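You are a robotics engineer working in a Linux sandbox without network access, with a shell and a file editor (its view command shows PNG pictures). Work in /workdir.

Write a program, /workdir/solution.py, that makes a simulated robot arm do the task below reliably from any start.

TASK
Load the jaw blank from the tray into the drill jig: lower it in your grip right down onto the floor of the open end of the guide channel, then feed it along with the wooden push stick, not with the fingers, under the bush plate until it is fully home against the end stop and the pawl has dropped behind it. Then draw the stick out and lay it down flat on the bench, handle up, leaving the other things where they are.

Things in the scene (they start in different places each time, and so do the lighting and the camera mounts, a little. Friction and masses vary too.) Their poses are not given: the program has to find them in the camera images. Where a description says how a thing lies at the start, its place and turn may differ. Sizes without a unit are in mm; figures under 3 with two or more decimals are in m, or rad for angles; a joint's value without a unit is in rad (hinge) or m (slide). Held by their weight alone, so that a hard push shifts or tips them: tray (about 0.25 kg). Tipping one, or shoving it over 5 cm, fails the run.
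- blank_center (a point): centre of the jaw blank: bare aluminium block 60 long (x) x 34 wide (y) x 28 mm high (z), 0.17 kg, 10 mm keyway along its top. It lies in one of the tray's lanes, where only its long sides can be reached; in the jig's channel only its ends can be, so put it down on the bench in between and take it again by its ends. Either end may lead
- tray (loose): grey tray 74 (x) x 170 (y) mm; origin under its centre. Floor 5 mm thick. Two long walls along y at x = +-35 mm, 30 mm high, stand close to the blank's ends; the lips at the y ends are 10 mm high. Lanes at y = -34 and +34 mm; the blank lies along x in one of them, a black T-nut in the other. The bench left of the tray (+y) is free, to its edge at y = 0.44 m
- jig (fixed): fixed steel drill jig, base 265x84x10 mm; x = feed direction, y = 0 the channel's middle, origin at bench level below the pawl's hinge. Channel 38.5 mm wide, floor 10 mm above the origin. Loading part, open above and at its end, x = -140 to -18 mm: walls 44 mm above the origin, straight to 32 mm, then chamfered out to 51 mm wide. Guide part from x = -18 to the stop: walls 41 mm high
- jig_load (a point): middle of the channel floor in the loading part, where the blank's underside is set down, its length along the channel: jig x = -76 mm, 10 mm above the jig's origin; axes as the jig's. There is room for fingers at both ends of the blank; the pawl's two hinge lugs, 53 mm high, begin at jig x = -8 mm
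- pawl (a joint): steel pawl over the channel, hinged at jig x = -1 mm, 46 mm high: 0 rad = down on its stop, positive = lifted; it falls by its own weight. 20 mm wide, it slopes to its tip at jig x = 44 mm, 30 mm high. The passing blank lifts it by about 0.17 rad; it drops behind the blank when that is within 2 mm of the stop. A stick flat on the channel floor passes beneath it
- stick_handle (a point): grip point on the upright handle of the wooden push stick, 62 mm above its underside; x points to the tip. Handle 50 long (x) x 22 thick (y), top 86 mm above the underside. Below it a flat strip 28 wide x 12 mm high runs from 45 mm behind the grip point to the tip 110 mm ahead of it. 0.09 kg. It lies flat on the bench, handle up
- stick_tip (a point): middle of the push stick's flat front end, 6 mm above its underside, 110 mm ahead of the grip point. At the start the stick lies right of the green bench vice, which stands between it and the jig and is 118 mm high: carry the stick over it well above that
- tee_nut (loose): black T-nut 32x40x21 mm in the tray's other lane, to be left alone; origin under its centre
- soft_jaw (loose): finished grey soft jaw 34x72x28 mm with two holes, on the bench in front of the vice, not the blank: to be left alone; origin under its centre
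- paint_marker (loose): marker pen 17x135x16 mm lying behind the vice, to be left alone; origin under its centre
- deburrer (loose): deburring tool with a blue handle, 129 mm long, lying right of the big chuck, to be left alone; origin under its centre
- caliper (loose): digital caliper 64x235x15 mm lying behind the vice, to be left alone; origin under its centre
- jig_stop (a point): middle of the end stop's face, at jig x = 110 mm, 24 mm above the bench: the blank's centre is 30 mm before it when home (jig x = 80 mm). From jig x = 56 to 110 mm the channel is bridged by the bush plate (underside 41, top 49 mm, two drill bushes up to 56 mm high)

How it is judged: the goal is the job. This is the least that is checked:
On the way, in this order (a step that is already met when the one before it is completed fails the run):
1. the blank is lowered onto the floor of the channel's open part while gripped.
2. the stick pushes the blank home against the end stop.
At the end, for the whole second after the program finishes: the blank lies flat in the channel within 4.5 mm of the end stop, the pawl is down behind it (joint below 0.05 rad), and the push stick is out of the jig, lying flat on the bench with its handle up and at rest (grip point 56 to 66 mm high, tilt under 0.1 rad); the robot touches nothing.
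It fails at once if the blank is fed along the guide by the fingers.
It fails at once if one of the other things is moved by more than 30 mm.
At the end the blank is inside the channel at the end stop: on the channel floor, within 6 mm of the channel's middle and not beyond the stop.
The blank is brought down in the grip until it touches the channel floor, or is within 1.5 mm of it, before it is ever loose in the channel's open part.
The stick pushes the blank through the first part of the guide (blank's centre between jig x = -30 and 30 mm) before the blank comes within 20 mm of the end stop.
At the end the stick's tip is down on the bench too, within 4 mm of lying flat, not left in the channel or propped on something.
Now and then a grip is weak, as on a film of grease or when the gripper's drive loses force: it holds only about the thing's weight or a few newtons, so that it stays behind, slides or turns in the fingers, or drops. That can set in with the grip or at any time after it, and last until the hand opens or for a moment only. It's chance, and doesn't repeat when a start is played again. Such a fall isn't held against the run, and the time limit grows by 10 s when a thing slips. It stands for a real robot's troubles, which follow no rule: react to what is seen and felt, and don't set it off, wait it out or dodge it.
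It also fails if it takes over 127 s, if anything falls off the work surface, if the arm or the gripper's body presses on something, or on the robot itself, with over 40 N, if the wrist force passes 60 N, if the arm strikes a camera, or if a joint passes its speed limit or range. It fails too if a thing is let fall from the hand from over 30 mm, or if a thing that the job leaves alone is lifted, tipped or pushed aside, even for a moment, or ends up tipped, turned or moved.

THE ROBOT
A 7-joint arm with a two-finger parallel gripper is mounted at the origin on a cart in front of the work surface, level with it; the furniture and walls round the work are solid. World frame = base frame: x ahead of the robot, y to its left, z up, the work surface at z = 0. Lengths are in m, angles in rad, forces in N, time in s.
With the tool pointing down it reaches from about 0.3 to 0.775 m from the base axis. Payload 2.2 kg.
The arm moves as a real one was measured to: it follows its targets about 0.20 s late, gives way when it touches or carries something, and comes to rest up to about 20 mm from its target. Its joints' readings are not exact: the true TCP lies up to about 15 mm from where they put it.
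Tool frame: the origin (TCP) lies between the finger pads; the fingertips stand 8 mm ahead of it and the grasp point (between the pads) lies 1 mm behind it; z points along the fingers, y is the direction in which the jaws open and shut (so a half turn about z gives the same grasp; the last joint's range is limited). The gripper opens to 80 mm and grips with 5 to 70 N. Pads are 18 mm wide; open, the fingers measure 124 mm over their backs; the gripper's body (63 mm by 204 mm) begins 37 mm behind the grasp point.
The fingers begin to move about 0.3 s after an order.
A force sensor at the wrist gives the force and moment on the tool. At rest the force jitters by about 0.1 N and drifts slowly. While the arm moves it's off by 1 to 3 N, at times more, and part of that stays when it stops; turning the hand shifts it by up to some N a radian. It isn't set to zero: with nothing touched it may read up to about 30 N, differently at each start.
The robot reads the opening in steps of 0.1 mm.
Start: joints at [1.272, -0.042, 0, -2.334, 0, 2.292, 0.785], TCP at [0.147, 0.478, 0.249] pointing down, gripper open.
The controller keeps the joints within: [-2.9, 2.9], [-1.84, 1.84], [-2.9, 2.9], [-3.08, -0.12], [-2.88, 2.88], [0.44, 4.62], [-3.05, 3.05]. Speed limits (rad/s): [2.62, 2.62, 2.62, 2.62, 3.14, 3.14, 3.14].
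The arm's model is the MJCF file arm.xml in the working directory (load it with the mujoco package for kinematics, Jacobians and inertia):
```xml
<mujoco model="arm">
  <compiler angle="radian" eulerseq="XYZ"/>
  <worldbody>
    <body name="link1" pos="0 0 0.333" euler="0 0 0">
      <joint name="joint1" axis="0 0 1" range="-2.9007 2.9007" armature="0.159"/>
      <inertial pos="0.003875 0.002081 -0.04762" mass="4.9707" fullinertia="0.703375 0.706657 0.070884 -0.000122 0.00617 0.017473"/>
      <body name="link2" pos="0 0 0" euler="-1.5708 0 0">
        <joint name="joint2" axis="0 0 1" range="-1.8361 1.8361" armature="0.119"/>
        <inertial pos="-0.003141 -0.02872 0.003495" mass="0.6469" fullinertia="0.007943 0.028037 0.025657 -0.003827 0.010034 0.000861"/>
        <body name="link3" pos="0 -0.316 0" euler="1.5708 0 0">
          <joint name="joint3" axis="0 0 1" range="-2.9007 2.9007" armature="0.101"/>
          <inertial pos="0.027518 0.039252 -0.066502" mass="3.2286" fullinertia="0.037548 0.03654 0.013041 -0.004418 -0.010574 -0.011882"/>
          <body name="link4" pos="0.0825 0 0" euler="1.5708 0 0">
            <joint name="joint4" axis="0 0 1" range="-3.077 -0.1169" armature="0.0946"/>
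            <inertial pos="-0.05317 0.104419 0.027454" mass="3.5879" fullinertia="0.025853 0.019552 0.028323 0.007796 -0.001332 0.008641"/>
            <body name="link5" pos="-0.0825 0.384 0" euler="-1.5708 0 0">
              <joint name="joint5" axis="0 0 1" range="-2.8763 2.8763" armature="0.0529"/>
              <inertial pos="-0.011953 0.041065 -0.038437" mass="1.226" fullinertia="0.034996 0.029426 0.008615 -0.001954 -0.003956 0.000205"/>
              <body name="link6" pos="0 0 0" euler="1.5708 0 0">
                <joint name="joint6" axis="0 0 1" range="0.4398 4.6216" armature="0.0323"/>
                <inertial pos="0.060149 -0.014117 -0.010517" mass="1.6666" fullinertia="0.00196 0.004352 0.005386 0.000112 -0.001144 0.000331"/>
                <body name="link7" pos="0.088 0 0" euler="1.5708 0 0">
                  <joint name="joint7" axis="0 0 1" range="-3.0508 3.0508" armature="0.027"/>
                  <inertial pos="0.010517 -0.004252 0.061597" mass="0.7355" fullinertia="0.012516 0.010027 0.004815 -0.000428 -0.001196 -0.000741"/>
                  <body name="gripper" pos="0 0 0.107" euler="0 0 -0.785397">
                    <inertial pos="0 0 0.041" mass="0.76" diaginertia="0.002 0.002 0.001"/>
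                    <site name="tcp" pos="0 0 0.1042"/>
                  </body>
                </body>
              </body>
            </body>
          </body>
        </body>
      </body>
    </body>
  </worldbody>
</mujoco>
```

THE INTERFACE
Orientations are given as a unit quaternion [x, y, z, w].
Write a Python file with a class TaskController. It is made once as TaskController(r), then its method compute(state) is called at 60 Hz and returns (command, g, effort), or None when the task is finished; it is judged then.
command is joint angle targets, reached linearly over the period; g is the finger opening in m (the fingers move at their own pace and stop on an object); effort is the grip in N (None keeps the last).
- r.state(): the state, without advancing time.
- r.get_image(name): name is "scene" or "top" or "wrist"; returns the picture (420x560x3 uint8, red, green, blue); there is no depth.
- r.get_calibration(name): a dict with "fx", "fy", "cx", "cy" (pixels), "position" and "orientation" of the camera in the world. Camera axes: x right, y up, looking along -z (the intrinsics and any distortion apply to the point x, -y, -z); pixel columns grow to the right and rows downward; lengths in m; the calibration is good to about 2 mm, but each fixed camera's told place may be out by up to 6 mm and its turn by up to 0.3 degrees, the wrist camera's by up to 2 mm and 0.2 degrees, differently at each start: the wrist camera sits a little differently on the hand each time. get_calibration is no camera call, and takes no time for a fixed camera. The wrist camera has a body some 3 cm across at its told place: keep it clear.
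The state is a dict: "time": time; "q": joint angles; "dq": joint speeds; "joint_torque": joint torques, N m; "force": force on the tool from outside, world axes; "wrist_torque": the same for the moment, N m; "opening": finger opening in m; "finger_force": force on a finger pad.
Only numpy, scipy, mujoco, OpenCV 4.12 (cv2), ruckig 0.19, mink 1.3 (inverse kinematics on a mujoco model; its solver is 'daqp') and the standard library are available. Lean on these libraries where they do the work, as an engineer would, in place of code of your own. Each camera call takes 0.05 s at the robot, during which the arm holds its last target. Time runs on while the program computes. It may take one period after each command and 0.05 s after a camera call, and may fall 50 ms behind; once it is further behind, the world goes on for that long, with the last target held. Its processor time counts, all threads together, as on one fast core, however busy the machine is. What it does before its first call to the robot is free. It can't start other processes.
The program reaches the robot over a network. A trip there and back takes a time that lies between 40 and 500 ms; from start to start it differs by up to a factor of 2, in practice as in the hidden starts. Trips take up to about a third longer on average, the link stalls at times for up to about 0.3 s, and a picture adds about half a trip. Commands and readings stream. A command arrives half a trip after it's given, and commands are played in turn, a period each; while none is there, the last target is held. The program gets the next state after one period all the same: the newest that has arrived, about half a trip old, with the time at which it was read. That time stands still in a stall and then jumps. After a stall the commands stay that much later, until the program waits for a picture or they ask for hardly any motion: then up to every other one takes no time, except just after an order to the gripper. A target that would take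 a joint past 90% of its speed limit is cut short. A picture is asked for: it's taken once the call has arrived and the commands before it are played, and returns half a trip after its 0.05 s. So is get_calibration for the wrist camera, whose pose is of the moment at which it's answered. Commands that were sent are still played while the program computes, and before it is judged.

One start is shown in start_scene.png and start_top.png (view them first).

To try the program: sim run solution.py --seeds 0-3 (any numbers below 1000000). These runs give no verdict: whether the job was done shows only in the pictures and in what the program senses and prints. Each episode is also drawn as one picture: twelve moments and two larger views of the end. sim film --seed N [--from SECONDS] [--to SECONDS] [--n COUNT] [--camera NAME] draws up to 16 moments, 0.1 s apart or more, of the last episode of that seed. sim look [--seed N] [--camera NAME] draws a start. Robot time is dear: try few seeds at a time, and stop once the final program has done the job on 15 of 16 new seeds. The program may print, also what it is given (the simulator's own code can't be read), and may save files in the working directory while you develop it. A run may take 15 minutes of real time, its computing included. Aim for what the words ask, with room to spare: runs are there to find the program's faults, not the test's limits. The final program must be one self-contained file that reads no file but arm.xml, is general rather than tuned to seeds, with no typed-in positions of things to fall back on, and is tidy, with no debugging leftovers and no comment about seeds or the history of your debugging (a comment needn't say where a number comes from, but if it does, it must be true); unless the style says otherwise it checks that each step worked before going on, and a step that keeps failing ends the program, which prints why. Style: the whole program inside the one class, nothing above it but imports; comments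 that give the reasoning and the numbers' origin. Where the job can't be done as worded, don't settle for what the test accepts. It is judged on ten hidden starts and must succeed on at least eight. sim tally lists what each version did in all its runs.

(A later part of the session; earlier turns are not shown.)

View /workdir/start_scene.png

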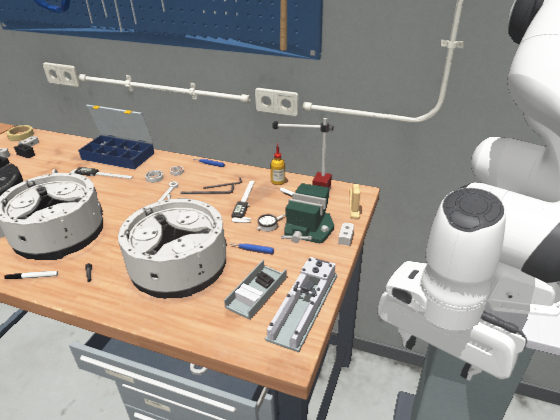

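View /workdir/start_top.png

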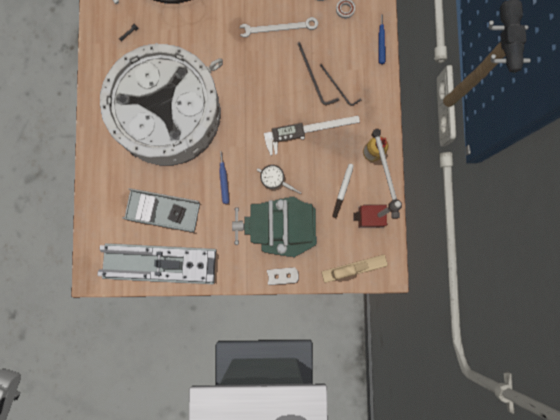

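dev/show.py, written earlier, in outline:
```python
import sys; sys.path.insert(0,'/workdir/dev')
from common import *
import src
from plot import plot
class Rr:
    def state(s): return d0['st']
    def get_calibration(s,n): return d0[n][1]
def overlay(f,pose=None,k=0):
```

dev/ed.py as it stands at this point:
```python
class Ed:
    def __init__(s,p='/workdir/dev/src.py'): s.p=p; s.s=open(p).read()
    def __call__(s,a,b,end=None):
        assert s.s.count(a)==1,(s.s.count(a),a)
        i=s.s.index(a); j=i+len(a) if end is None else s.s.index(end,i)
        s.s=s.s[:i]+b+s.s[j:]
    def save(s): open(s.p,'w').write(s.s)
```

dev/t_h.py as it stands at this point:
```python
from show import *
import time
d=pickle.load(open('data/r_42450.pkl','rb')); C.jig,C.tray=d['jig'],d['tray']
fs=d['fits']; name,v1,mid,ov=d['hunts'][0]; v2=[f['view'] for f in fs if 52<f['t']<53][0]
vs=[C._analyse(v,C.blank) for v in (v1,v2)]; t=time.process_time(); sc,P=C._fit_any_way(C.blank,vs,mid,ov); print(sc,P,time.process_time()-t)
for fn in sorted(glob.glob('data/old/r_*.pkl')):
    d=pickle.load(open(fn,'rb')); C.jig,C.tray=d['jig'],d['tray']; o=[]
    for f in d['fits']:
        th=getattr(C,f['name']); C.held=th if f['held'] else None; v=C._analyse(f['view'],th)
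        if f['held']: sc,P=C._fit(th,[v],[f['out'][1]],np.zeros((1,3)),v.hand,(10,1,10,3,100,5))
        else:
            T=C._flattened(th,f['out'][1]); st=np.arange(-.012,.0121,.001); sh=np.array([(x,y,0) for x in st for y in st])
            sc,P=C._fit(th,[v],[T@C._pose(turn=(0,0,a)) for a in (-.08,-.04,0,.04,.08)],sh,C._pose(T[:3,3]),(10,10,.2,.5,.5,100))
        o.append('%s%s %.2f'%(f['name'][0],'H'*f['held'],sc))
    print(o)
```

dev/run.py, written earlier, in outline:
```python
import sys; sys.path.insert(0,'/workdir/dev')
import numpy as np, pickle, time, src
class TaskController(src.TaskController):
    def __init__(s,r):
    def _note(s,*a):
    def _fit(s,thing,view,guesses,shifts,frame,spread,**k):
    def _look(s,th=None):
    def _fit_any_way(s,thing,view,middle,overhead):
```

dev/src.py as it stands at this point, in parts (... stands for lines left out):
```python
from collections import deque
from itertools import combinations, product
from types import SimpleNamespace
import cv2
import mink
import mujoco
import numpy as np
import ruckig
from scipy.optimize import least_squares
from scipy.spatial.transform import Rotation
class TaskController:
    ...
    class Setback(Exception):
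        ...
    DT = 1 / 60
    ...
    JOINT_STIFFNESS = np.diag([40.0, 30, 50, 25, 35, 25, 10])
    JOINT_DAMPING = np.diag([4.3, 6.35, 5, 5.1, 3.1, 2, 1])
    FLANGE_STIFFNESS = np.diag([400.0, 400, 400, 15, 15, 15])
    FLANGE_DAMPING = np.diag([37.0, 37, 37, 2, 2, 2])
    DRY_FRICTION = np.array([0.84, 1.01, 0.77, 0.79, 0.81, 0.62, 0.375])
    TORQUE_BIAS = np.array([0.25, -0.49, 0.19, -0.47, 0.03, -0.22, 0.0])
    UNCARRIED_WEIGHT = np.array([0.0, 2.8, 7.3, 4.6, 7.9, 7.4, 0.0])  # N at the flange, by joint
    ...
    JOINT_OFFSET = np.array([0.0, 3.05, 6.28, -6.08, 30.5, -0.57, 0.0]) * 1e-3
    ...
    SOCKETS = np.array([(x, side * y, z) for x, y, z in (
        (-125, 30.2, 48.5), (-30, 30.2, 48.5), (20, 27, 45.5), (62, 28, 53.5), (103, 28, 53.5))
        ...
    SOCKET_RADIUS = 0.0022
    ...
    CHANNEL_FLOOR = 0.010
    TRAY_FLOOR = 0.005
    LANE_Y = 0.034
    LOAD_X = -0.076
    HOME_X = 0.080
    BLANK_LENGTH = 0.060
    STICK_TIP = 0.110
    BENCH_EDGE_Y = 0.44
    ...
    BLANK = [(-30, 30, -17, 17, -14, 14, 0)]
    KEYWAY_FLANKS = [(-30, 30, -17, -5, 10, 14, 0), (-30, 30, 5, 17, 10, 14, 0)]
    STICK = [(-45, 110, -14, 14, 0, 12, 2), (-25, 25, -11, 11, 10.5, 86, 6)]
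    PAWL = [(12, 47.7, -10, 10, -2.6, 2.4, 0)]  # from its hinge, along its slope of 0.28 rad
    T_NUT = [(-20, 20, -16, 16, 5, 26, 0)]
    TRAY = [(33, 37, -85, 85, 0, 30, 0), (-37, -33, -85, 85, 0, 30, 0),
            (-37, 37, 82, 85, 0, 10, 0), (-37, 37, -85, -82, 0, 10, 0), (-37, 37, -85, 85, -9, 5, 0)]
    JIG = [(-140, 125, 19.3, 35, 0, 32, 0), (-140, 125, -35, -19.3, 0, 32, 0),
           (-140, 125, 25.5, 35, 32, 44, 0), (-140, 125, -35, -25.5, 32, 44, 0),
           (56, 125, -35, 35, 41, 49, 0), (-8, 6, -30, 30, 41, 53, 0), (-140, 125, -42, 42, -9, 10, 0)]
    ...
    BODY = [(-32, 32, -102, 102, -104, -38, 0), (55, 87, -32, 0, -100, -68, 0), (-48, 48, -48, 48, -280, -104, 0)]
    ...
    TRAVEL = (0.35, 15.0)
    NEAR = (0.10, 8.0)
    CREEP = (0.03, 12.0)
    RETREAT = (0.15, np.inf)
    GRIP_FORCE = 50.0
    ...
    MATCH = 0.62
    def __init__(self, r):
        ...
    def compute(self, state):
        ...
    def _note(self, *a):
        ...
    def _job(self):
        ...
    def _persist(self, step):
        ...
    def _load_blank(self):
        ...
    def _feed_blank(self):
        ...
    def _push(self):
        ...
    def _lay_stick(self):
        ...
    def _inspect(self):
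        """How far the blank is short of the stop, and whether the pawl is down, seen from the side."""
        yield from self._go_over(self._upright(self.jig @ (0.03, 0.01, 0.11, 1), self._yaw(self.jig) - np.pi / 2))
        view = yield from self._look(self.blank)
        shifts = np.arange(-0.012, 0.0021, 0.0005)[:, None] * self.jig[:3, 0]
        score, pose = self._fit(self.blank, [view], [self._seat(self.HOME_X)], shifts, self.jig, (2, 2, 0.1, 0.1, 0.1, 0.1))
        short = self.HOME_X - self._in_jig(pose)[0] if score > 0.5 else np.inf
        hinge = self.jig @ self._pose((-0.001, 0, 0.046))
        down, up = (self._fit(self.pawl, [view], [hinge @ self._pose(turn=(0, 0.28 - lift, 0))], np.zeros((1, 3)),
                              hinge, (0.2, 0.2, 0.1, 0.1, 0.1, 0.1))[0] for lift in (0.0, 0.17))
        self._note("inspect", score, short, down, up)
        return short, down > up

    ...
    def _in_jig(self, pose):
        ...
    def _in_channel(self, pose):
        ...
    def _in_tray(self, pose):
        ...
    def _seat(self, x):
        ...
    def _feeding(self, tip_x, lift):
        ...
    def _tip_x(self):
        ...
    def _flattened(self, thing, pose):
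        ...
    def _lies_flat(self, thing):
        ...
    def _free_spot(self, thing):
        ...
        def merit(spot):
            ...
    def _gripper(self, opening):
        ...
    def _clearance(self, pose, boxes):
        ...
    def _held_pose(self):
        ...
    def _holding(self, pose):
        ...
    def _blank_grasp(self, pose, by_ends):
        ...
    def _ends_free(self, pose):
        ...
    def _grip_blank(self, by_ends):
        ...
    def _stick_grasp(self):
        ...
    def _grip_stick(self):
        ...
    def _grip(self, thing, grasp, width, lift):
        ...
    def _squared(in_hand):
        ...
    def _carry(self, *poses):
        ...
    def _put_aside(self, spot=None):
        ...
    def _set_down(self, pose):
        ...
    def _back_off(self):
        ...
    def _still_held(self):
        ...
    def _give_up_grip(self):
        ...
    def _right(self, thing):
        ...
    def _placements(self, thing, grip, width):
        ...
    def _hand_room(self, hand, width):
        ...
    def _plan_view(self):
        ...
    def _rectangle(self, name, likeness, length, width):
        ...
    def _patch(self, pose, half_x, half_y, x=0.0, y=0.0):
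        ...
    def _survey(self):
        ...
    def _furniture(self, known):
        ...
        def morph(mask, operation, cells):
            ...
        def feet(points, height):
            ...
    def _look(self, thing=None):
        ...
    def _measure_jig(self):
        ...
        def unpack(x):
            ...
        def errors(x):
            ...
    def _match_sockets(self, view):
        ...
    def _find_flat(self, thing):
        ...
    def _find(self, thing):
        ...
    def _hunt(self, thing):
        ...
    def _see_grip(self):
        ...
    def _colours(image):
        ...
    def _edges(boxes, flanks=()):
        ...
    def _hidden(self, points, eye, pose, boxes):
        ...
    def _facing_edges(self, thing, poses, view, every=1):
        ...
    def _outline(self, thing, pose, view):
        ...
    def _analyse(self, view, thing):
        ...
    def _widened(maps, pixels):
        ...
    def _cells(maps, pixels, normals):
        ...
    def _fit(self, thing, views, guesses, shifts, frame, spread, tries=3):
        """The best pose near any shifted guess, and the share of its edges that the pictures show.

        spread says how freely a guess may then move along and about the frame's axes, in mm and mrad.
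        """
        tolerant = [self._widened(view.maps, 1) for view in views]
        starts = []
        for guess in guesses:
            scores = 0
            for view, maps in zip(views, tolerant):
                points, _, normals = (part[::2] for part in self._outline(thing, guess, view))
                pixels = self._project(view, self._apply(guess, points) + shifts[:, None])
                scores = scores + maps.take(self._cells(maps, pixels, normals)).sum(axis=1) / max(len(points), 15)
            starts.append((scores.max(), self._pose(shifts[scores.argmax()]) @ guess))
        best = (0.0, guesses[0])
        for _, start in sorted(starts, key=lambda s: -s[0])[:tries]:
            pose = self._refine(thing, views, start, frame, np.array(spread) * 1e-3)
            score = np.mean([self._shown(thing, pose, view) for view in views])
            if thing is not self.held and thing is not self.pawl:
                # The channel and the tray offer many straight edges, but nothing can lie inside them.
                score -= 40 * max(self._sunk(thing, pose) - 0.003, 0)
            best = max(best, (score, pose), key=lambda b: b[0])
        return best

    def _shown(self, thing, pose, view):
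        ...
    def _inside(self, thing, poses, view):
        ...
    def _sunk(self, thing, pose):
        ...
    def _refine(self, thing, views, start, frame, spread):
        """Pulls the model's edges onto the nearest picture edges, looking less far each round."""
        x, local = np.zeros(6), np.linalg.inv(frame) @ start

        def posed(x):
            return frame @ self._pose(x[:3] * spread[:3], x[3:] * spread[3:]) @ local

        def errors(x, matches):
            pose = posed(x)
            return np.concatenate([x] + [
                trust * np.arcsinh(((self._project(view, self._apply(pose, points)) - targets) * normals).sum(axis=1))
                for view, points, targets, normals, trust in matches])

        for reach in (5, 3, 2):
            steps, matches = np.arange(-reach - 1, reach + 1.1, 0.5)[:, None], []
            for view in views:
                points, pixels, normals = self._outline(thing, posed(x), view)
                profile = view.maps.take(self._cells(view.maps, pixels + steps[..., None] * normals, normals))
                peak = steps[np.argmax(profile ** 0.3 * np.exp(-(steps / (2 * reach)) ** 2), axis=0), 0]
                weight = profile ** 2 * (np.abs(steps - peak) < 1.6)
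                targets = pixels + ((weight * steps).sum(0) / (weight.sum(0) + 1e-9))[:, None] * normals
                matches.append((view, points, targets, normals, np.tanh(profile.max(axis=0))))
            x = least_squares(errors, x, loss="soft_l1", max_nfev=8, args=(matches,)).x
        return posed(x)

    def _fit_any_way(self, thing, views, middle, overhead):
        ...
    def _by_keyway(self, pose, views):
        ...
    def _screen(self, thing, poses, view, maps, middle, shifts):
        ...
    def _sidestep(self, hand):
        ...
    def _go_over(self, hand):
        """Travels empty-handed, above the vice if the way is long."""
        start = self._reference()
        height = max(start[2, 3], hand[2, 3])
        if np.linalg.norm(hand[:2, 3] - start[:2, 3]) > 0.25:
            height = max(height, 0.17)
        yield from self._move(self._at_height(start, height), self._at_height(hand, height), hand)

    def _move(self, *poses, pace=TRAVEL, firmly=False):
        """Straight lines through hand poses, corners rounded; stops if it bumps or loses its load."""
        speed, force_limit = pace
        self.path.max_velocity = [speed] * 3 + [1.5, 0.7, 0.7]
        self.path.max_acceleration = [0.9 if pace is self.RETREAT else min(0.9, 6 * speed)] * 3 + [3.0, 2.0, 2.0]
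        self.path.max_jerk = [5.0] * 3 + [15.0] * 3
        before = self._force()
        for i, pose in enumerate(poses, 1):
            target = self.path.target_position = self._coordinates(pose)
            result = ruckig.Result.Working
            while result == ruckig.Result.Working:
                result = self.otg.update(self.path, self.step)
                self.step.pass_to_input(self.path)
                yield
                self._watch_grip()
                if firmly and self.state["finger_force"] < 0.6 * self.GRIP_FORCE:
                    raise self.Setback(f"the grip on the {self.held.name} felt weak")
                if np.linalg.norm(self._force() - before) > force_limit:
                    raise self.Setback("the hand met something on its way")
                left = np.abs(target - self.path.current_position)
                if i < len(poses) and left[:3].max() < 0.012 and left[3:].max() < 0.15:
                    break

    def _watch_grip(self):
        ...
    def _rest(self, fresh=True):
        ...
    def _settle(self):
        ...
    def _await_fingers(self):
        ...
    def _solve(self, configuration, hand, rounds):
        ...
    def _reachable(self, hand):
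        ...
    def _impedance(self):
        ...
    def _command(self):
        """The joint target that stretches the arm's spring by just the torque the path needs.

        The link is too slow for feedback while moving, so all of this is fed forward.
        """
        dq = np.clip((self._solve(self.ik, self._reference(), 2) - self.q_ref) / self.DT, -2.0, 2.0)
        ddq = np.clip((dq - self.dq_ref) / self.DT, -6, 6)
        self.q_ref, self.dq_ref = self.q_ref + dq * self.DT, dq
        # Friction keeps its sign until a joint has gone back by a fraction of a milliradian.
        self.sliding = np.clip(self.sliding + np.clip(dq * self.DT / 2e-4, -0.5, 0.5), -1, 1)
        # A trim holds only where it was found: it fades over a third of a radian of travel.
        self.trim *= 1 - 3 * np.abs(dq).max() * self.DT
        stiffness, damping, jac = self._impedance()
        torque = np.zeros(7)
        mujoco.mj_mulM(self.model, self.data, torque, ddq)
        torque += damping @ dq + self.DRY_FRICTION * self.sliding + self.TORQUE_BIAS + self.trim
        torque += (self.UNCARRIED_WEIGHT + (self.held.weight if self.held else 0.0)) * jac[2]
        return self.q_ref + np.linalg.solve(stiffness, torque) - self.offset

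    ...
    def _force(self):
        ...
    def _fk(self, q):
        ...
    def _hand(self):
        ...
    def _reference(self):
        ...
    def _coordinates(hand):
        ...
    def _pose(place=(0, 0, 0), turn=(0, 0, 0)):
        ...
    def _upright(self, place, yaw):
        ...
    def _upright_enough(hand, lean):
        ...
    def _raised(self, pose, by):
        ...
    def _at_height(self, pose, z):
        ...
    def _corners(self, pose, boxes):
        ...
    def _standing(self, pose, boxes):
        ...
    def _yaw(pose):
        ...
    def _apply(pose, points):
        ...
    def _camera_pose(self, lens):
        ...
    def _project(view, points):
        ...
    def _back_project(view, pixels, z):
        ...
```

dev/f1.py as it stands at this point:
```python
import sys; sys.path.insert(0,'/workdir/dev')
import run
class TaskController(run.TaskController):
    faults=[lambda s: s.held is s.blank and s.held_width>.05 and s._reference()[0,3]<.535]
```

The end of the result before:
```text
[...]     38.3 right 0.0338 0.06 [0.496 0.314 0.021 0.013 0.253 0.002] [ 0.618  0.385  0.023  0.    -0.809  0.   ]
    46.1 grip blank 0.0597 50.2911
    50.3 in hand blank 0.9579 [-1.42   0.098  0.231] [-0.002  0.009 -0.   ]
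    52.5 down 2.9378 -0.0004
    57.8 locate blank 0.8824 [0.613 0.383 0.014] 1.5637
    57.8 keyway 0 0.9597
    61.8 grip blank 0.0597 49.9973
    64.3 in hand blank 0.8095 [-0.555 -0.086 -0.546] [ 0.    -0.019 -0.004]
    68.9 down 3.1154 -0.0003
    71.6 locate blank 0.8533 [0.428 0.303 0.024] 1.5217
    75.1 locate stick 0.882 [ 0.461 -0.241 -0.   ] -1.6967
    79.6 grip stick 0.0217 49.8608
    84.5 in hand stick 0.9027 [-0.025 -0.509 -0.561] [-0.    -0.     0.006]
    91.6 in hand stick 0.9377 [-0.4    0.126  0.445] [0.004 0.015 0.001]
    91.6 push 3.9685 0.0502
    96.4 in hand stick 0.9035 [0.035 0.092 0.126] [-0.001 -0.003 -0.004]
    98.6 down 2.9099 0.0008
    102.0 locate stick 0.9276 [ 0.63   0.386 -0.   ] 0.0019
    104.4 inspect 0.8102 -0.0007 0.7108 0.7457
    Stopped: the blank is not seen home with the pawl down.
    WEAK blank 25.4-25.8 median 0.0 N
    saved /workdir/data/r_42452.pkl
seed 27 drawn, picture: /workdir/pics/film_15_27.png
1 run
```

```bash
cd /workdir; cat > dev/t_p.py <<'E'
from show import *
ims=[]
for fn in sys.argv[1:]:
    d=pickle.load(open(f'/workdir/data/r_{fn}.pkl','rb'))
    for f in d['fits'][-3:]:
        o=overlay(f); ims.append(cv2.resize(o[130:330,170:410],None,fx=2.3,fy=2.3,interpolation=cv2.INTER_CUBIC))
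sheet(ims,'/tmp/b.png')
E
python dev/t_p.py 42452; sim film --seed 27 --from 40 --to 56 --n 16
```

View /tmp/b.png

```text
picture: /workdir/pics/part_0_27.png
```

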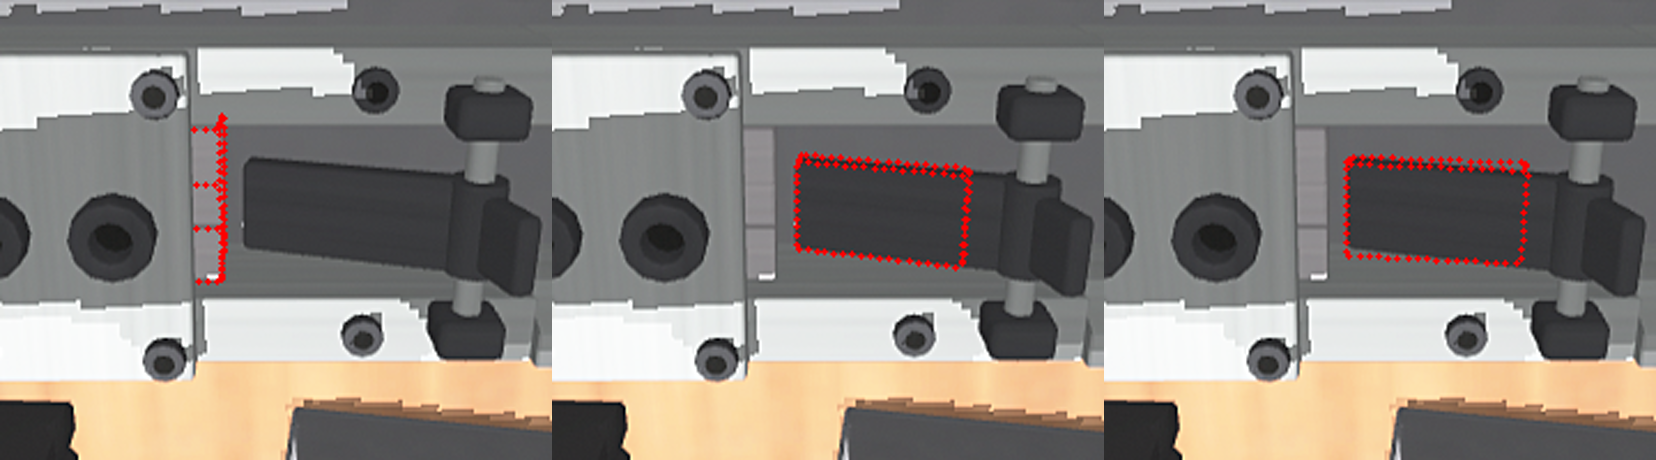

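```bash
cd /workdir; python - <<'E'
import pickle,numpy as np
np.set_printoptions(precision=2,suppress=True,linewidth=150)
d=pickle.load(open('data/r_42452.pkl','rb')); log=d['log']
dq=np.array([l[0]['dq'] for l in log])/np.array([2.62]*4+[3.14]*3); t=np.array([l[0]['time'] for l in log])
k=np.where(np.abs(dq).max(1)>.6)[0]
for i in k[::4]: print(t[i],dq[i],log[i][0]['q'],(log[i][3]-log[i-1][3])*60)
q=np.array([l[0]['q'] for l in log]); print(q.min(0),q.max(0))
E
```

View /workdir/pics/part_0_27.png

```text
31.25 [ 0.16 -0.06  0.   -0.07 -0.    0.    0.6 ] [ 0.79 -0.03 -0.   -2.33 -0.04  2.31 -1.05] [ 0.45 -0.08 -0.   -0.08  0.03 -0.02  1.93]
31.3333 [ 0.16 -0.05 -0.   -0.06  0.    0.    0.61] [ 0.83 -0.04 -0.   -2.34 -0.04  2.31 -0.89] [ 0.45 -0.06 -0.   -0.06  0.04 -0.02  1.93]
31.4 [ 0.17 -0.05 -0.   -0.06  0.   -0.    0.61] [ 0.86 -0.05 -0.   -2.35 -0.04  2.31 -0.76] [ 0.45 -0.04 -0.   -0.04  0.04 -0.02  1.92]
31.4583 [ 0.17 -0.04  0.   -0.05  0.01 -0.    0.61] [ 0.88 -0.06 -0.   -2.36 -0.03  2.3  -0.65] [ 0.45 -0.02 -0.   -0.02  0.05 -0.01  1.92]
31.5333 [ 0.17 -0.04  0.   -0.04  0.01 -0.01  0.61] [ 0.92 -0.06 -0.   -2.37 -0.03  2.3  -0.51] [ 0.45 -0.01 -0.   -0.01  0.05 -0.01  1.91]
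31.6 [ 0.17 -0.03 -0.   -0.03  0.01 -0.01  0.61] [ 0.95 -0.07 -0.   -2.38 -0.03  2.3  -0.38] [ 0.45  0.01 -0.    0.01  0.05 -0.01  1.85]
31.675 [ 0.17 -0.02  0.   -0.02  0.01 -0.01  0.61] [ 0.98 -0.07 -0.   -2.38 -0.03  2.3  -0.23] [ 0.45  0.03 -0.    0.03  0.05 -0.    1.73]
31.7417 [ 0.17 -0.01  0.   -0.01  0.01 -0.    0.61] [ 1.01 -0.08 -0.   -2.39 -0.03  2.3  -0.1 ] [ 0.45  0.05 -0.    0.05  0.05 -0.    1.55]
31.7917 [ 0.17 -0.01  0.   -0.01  0.02 -0.    0.61] [ 1.03 -0.08 -0.   -2.39 -0.02  2.3  -0.01] [ 0.45  0.06 -0.    0.07  0.05 -0.    1.35]
31.8667 [ 0.17 -0.   -0.   -0.    0.02 -0.    0.6 ] [ 1.07 -0.08 -0.   -2.39 -0.02  2.3   0.14] [ 0.43  0.09 -0.    0.1   0.04 -0.01  1.13]
48.975 [-0.02  0.07  0.    0.12 -0.6   0.04  0.55] [ 0.53  0.62 -0.   -1.9  -0.87  2.83  2.08] [ 0.07  0.21 -0.    0.38 -1.53 -0.24  1.45]
55.2417 [-0.1   0.04 -0.   -0.06  0.42  0.32 -0.62] [ 0.47  0.69 -0.   -1.75 -1.4   3.02  2.31] [-0.2  -0.08  0.    0.3   2.   -1.2  -2.  ]
55.3167 [-0.06  0.02 -0.   -0.18  0.65  0.33 -0.63] [ 0.45  0.7  -0.   -1.77 -1.27  3.1   2.17] [-0.27 -0.05  0.    0.25  2.   -1.17 -2.  ]
55.375 [ 0.05 -0.02  0.01 -0.32  0.62  0.3  -0.63] [ 0.45  0.7  -0.   -1.81 -1.15  3.16  2.05] [-0.27 -0.    0.    0.29  2.   -1.15 -2.  ]
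55.6 [ 0.19 -0.01 -0.    0.25  0.79 -0.6  -0.6 ] [ 0.61  0.67  0.   -1.91 -0.78  3.11  1.7 ] [-0.19  0.14  0.    0.47  2.   -1.07 -2.  ]
55.65 [ 0.04 -0.   -0.    0.33  0.84 -0.63 -0.64] [ 0.62  0.67  0.   -1.87 -0.65  3.01  1.6 ] [-0.16  0.18  0.    0.52  2.   -1.04 -2.  ]
55.7333 [-0.11 -0.   -0.03  0.31  0.74 -0.5  -0.69] [ 0.61  0.67 -0.   -1.8  -0.44  2.86  1.43] [-0.13  0.21  0.    0.56  2.   -1.   -2.  ]
55.7917 [-0.16  0.01 -0.02  0.24  0.67 -0.42 -0.7 ] [ 0.59  0.67 -0.01 -1.76 -0.31  2.77  1.3 ] [-0.1   0.23  0.    0.58  2.   -0.95 -2.  ]
55.8667 [-0.17  0.04 -0.    0.2   0.63 -0.36 -0.71] [ 0.56  0.67 -0.01 -1.72 -0.16  2.68  1.13] [-0.07  0.24 -0.    0.6   1.96 -0.9  -2.  ]
55.9333 [-0.14  0.06 -0.    0.19  0.63 -0.33 -0.72] [ 0.53  0.68 -0.01 -1.68 -0.03  2.61  0.98] [-0.04  0.25 -0.    0.6  -0.61 -0.84 -2.  ]
56.0 [-0.09  0.08 -0.    0.19  0.63 -0.31 -0.72] [ 0.51  0.69 -0.01 -1.65  0.11  2.54  0.83] [-0.01  0.25 -0.    0.59 -0.6  -0.77 -2.  ]
56.0667 [-0.05  0.1   0.    0.2   0.64 -0.3  -0.7 ] [ 0.5   0.71 -0.01 -1.62  0.24  2.48  0.68] [ 0.01  0.24 -0.    0.56 -0.58 -0.69 -2.  ]
56.1333 [-0.02  0.1   0.    0.22  0.64 -0.29 -0.67] [ 0.49  0.73 -0.01 -1.58  0.37  2.42  0.54] [ 0.04  0.23 -0.    0.52 -0.57 -0.61 -2.  ]
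56.2 [-0.    0.1  -0.    0.22  0.45 -0.26 -0.64] [ 0.49  0.74 -0.01 -1.54  0.5   2.36  0.4 ] [ 0.05  0.2  -0.    0.46 -0.55 -0.52 -2.  ]
56.3333 [ 0.    0.09  0.01  0.21 -0.4  -0.25 -0.64] [ 0.49  0.78 -0.01 -1.47  0.46  2.26  0.15] [ 0.08  0.14 -0.    0.31 -0.51 -0.33 -2.  ]
56.4 [ 0.02  0.09  0.    0.22 -0.32 -0.23 -0.64] [ 0.49  0.79 -0.01 -1.43  0.38  2.21  0.02] [ 0.09  0.1  -0.    0.22 -0.49 -0.22 -2.  ]
56.4583 [ 0.03  0.08  0.    0.2  -0.25 -0.2  -0.65] [ 0.5   0.8  -0.01 -1.4   0.33  2.17 -0.1 ] [ 0.09  0.05 -0.    0.13 -0.47 -0.11 -2.  ]
56.5333 [ 0.03  0.07  0.    0.17 -0.2  -0.16 -0.65] [ 0.5   0.82 -0.01 -1.36  0.27  2.13 -0.25] [ 0.09  0.   -0.    0.03 -0.44 -0.   -2.  ]
56.6 [ 0.03  0.06  0.    0.14 -0.18 -0.13 -0.65] [ 0.51  0.83 -0.01 -1.33  0.23  2.1  -0.39] [ 0.08 -0.05  0.   -0.08 -0.41  0.11 -2.  ]
56.6583 [ 0.03  0.05 -0.    0.12 -0.17 -0.1  -0.65] [ 0.51  0.84 -0.01 -1.31  0.2   2.08 -0.51] [ 0.08 -0.09  0.   -0.18 -0.36  0.22 -2.  ]
56.7333 [ 0.03  0.04 -0.    0.08 -0.16 -0.06 -0.65] [ 0.52  0.85 -0.01 -1.29  0.16  2.06 -0.66] [ 0.07 -0.13 -0.   -0.25 -0.32  0.31 -2.  ]
56.8083 [ 0.03  0.02  0.    0.04 -0.15 -0.02 -0.65] [ 0.52  0.85 -0.01 -1.28  0.13  2.05 -0.81] [ 0.06 -0.15 -0.   -0.31 -0.28  0.38 -2.  ]
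56.8667 [ 0.03 -0.    0.    0.   -0.14 -0.   -0.65] [ 0.53  0.86 -0.01 -1.28  0.1   2.05 -0.93] [ 0.05 -0.16 -0.   -0.34 -0.25  0.42 -2.  ]
56.925 [ 0.03 -0.    0.   -0.01 -0.13  0.04 -0.64] [ 0.53  0.86 -0.01 -1.28  0.08  2.05 -1.05] [ 0.04 -0.16 -0.   -0.34 -0.22  0.43 -2.  ]
57.0 [ 0.03 -0.02  0.   -0.06 -0.11  0.08 -0.64] [ 0.54  0.85 -0.01 -1.29  0.05  2.07 -1.2 ] [ 0.03 -0.12  0.   -0.26 -0.16  0.34 -0.15]
57.0667 [ 0.02 -0.04  0.   -0.09 -0.1   0.11 -0.64] [ 0.54  0.85 -0.01 -1.3   0.03  2.09 -1.34] [ 0.01 -0.05  0.   -0.12 -0.07  0.16 -0.06]
57.1333 [ 0.02 -0.05 -0.   -0.11 -0.08  0.12 -0.65] [ 0.55  0.84 -0.01 -1.32  0.01  2.11 -1.47] [ 0.   -0.01  0.   -0.02 -0.01  0.03 -0.01]
57.2 [ 0.02 -0.05 -0.   -0.12 -0.08  0.14 -0.65] [ 0.55  0.83 -0.01 -1.34 -0.01  2.14 -1.61] [ 0.  0.  0.  0. -0. -0.  0.]
57.2667 [ 0.01 -0.05 -0.   -0.12 -0.06  0.13 -0.65] [ 0.55  0.82 -0.01 -1.36 -0.02  2.17 -1.74] [ 0.  0.  0.  0. -0.  0.  0.]
[-0.48 -0.16 -0.01 -2.64 -1.81  2.05 -1.89] [ 1.27  1.    0.01 -1.28  0.53  3.23  2.99]
```

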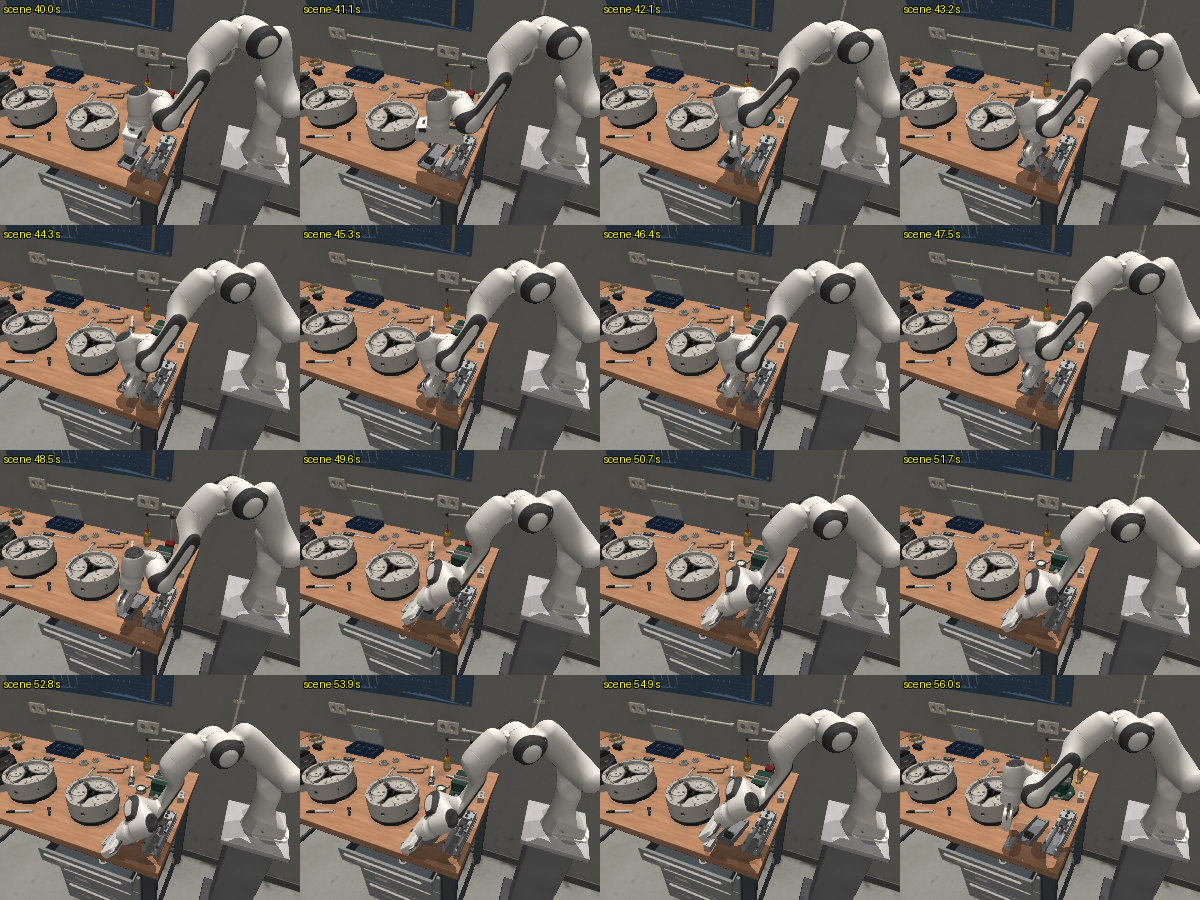

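```bash
cd /workdir/dev; python - <<'E'
from ed import Ed
rep=Ed()
rep("                result = self.otg.update(self.path, self.step)\n","""                # With the hand leaning the wrist may have to spin: slow the whole path to 1.8 rad/s a joint.
                self.otg.delta_time = min(self.DT, self.otg.delta_time * 1.8 / max(np.abs(self.dq_ref).max(), 1.7))
                result = self.otg.update(self.path, self.step)
""")
rep("/ self.DT, -2.0, 2.0)","/ self.DT, -2.1, 2.1)")
rep("[1.5, 0.7, 0.7]","[1.4, 0.6, 0.6]")
rep("        yield from self._move(self._at_height(start, height), self._at_height(hand, height), hand)","""        risen = self._at_height(start, height)
        straight = self._upright(risen[:3, 3], self._yaw(risen))
        yield from self._move(risen, risen if self._upright_enough(risen, 0.45) else straight, self._at_height(hand, height), hand)""")
rep("            return np.concatenate([x] + [",'''            miss = np.concatenate([((self._project(view, self._apply(pose, points)) - targets) * normals).sum(axis=1)
                                   for view, points, targets, normals in matches])
            # Cauchy's loss for the edges, some of which are shadows; a plain square for the spread.
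            return np.r_[trust * np.sign(miss) * np.sqrt(np.log1p(miss ** 2)), x]

''',"        for reach in (5, 3, 2):")
rep("def errors(x, matches):","def errors(x, matches, trust):")
rep("steps, matches = np.arange(-reach - 1, reach + 1.1, 0.5)[:, None], []","steps, matches, trust = np.arange(-reach - 1, reach + 1.1, 0.5)[:, None], [], []")
rep("                matches.append((view, points, targets, normals, np.tanh(profile.max(axis=0))))","                matches.append((view, points, targets, normals))\n                trust.append(np.tanh(profile.max(axis=0)))")
rep('least_squares(errors, x, loss="soft_l1", max_nfev=8, args=(matches,)).x','least_squares(errors, x, x_scale="jac", max_nfev=10, args=(matches, np.concatenate(trust))).x')
rep("self.jig @ (0.03, 0.01, 0.11, 1)","self.jig @ (0.025, -0.04, 0.09, 1)")
rep("        down, up = (self._fit(self.pawl",'''        down, up = (self._shown(self.pawl, hinge @ self._pose(turn=(0, 0.28 - lift, 0)), view) for lift in (0.0, 0.17))
''','        self._note("inspect"')
rep(" and thing is not self.pawl:",":")
rep.save()
s=open('t_p.py').read()
s=s.replace("    for f in d['fits'][-3:]:\n        o=overlay(f); ims.append(cv2.resize(o[130:330,170:410]","""    f=d['fits'][-1]; h=d['jig']@C._pose((-.001,0,.046))
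    for o in [overlay(f)]+[overlay(dict(f,name='pawl'),h@C._pose(turn=(0,.28-a,0))) for a in (0,.17)]:
        ims.append(cv2.resize(o[220:420,170:410]""")
open('t_p.py','w').write(s)
E
cd ..; export OMP_NUM_THREADS=1 OPENBLAS_NUM_THREADS=1; python dev/t_h.py
mk(){ cat > dev/$1.py <<E
import sys; sys.path.insert(0,'/workdir/dev')
import run
class TaskController(run.TaskController):
    faults=[$2]
E
}
mk f2 "lambda s: s.held is s.stick and s._reference()[1,3]>-.09"
mk f3 "lambda s: s.held is s.stick and s._in_channel(s._held_pose()) and s._tip_x()>-.05, lambda s: s.held is s.stick and s._reference()[0,3]>.5"
sim run dev/f2.py --seeds 13; sim run dev/f3.py --seeds 26
```

```text
0.8477553270015238 [[ 0.1373 -0.021   0.9903  0.4993]
 [ 0.9905 -0.0063 -0.1375  0.315 ]
 [ 0.0091  0.9998  0.0199  0.0164]
 [ 0.      0.      0.      1.    ]] 1.4163819050000002
['b 0.97', 'bH 0.91', 'b 0.93', 'bH 0.87', 'b 0.89', 's 0.92', 'sH 0.92', 'sH 0.93', 'sH 0.93', 's 0.89']
['b 0.87', 'bH 0.90', 'b 0.90', 'bH 0.90', 'b 0.80', 's 0.93', 'sH 0.93', 'sH 0.87', 'sH 0.94', 's 0.94']
['b 0.92', 'bH 0.89', 'b 0.90', 'bH 0.80', 'b 0.88', 's 0.92', 'sH 0.88', 'sH 0.84', 'sH 0.89', 's 0.92', 'sH 0.81', 'sH 0.83', 'sH 0.80', 's 0.92']
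['b 0.87', 'bH 0.89', 'b 0.90', 'bH 0.76', 'b 0.83', 's 0.91', 's 0.89', 's 0.85', 's 0.86', 's 0.88']
['b 0.88', 'bH 0.95', 'b 0.88', 'bH 0.84', 'b 0.86', 's 0.95', 's 0.95', 's 0.95', 'sH 0.32', 'sH 0.54', 'sH 0.91', 's 0.93', 'sH 0.96', 'sH 0.96', 'sH 0.96', 's 0.93']
['b 0.91', 'bH 0.90', 'b 0.93', 'bH 0.81', 'b 0.87', 's 0.93', 'sH 0.81', 'sH 0.82', 'sH 0.93', 's 0.93']
['b 0.86', 'bH 0.92', 'b 0.96', 'bH 0.78', 'b 0.80', 's 0.92', 'sH 0.96', 'sH 0.88', 'sH 0.95', 's 0.94']
['b 0.86', 'bH 0.88', 'b 0.88', 'bH 0.84', 'b 0.84', 's 0.89', 'sH 0.93', 'sH 0.87', 'sH 0.93', 's 0.91']
['b 0.80', 'bH 0.79', 'b 0.84', 'bH 0.74', 'b 0.76', 's 0.85', 'sH 0.78', 'sH 0.81', 'sH 0.78', 's 0.82']
seed 13: ran (124.57 s, 10.2 s of it while the program computed)
  peaks (forces smoothed over 0.04 s; joint_speed as a share of its limit): {'wrist_N': 20.1, 'joint_speed': 0.58}
  printed:
    6.1 jig fit 0.0489 [10, 10] [ 1.754 -3.946 -5.785 -0.08   0.301  0.309 -1.809 -1.03  -0.252]
    8.3 locate blank 0.868 [0.544 0.227 0.019] 3.1154
    11.3 grip blank 0.0338 49.9642
    14.0 in hand blank 0.7776 [-0.486 -0.16  -0.173] [ 0.001 -0.008  0.006]
    16.6 down 3.5845 0.0009
    20.8 locate blank 0.796 [0.624 0.384 0.014] 3.1407
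    23.6 grip blank 0.0597 49.998
    26.9 in hand blank 0.6472 [ 0.069 -0.087 -0.699] [-0.001 -0.014  0.   ]
    30.8 down 3.7636 -0.0001
    33.5 locate blank 0.8227 [0.426 0.33  0.024] -1.6332
    37.1 locate stick 0.8038 [ 0.424 -0.211 -0.   ] -1.6075
    40.4 grip stick 0.0217 49.9855
    FAULT at 42.6 [ 0.403 -0.09   0.212]
    At 44 s the stick slipped out of the fingers.
    48.6 locate stick 0.0 [0.415 0.145 0.   ] -2.0185
    57.0 hunt stick 0.5383 [0.415 0.031 0.025] [0.417 0.066 0.014] [-1.593 -0.241  0.009]
    At 57 s the stick lies askew.
    57.0 right 0.0514 0.05 [ 0.416  0.082  0.078 -0.02  -0.009 -0.241] [0.544 0.385 0.066 1.571 0.    0.   ]
    At 63 s the hand met something on its way.
    67.7 locate stick 0.5201 [0.418 0.076 0.   ] -1.5493
    76.2 hunt stick 0.7188 [0.414 0.033 0.025] [0.416 0.077 0.011] [-1.6   -0.239 -0.005]
    At 76 s the stick lies askew.
    76.2 right 0.0514 0.05 [ 0.417  0.093  0.075 -0.031  0.005 -0.239] [0.544 0.385 0.066 1.571 0.    0.   ]
    84.1 grip stick 0.0498 49.983
    89.5 in hand stick 0.7218 [-0.884 -0.124  0.451] [-0.004  0.007  0.001]
    92.3 down 2.9107 0.0006
    96.6 locate stick 0.7871 [ 0.545  0.385 -0.   ] -0.0027
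    99.7 grip stick 0.0217 49.9085
    103.1 in hand stick 0.8539 [-0.722  0.032  0.841] [-0.005  0.011  0.002]
    109.9 in hand stick 0.8038 [ 0.33  -0.189 -0.653] [-0.003  0.003  0.   ]
    109.9 push 4.8732 0.0504
    114.9 in hand stick 0.799 [ 0.202  0.    -0.054] [-0.002 -0.008 -0.003]
    117.5 down 2.3694 -0.0002
    120.6 locate stick 0.7801 [ 0.544  0.385 -0.   ] 0.0015
    123.0 inspect 0.7864 -0.0006 0.6865 0.3468
    Done: the blank is 0.6 mm from the stop with the pawl down behind it, and the stick lies flat on the bench.
    WEAK stick 43.2-43.6 median 0.0 N
    saved /workdir/data/r_42155.pkl
seed 13 drawn, picture: /workdir/pics/film_16_13.png
1 run
seed 26: ran (133.27 s, 15.13 s of it while the program computed)
  peaks (forces smoothed over 0.04 s; joint_speed as a share of its limit): {'wrist_N': 6.91, 'joint_speed': 0.58}
  printed:
    6.7 jig fit 0.0549 [10, 10] [  3.41    6.976 -15.875   1.162  -1.102  -0.398  -0.339   0.667   0.051]
    9.0 locate blank 0.9119 [0.567 0.195 0.019] -3.1267
    12.2 grip blank 0.0338 49.9991
    15.1 in hand blank 0.9362 [-0.488  0.017  0.062] [ 0.002 -0.017  0.002]
    17.3 down 2.4429 0.0008
    21.6 locate blank 0.9438 [0.598 0.384 0.014] -3.1415
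    24.5 grip blank 0.0597 49.9953
    27.9 in hand blank 0.7899 [ 0.025  0.069 -0.407] [-0.001 -0.016  0.   ]
    31.9 down 2.979 -0.0004
    34.8 locate blank 0.8744 [0.44  0.291 0.024] -1.5236
    38.4 locate stick 0.8886 [ 0.469 -0.232 -0.   ] -1.6861
    41.8 grip stick 0.0217 49.9064
    46.8 in hand stick 0.9076 [-0.076 -0.172 -0.094] [-0.004  0.     0.009]
    FAULT at 50.5 [0.437 0.36  0.072]
    53.8 in hand stick 0.8471 [21.893  0.315 -0.952] [ 0.003 -0.025 -0.002]
    53.8 push 0.466 0.0389
    56.1 in hand stick 0.9638 [ 2.437 -0.027  0.799] [ 0.     0.027 -0.004]
    56.1 push 4.8275 0.0501
    FAULT at 59.2 [0.501 0.347 0.134]
    At 60 s the stick slipped out of the fingers.
    64.0 locate stick 0.362 [0.533 0.382 0.   ] -0.1178
    73.5 hunt stick 0.8173 [0.554 0.402 0.025] [0.533 0.375 0.013] [-0.198 -0.016 -1.617]
    At 74 s the stick lies askew.
    At 74 s the stick lies where the hand cannot take it.
    78.4 locate stick 0.4026 [0.545 0.387 0.   ] -0.1997
    87.3 hunt stick 0.8097 [0.553 0.402 0.025] [0.533 0.375 0.013] [-0.197 -0.017 -1.619]
    At 87 s the stick lies askew.
    At 87 s the stick lies where the hand cannot take it.
    92.3 locate stick 0.4257 [0.536 0.389 0.   ] -0.1997
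    101.3 hunt stick 0.8153 [0.554 0.402 0.025] [0.533 0.375 0.013] [-0.197 -0.018 -1.612]
    At 101 s the stick lies askew.
    At 101 s the stick lies where the hand cannot take it.
    106.1 locate stick 0.4271 [0.536 0.389 0.   ] -0.2003
    115.2 hunt stick 0.8183 [0.554 0.402 0.025] [0.533 0.375 0.013] [-0.197 -0.017 -1.613]
    At 115 s the stick lies askew.
    At 115 s the stick lies where the hand cannot take it.
    120.0 locate stick 0.415 [0.538 0.388 0.   ] -0.1995
    128.9 hunt stick 0.8215 [0.554 0.401 0.025] [0.533 0.375 0.013] [-0.197 -0.017 -1.618]
    At 129 s the stick lies askew.
    At 129 s the stick lies where the hand cannot take it.
    Stopped: six tries failed, the last because the stick lies where the hand cannot take it.
    WEAK stick 51.1-54.6 median 6.8 N
    WEAK stick 59.8-60.2 median 0.0 N
    saved /workdir/data/r_44363.pkl
seed 26 drawn, picture: /workdir/pics/film_17_26.png
1 run
```

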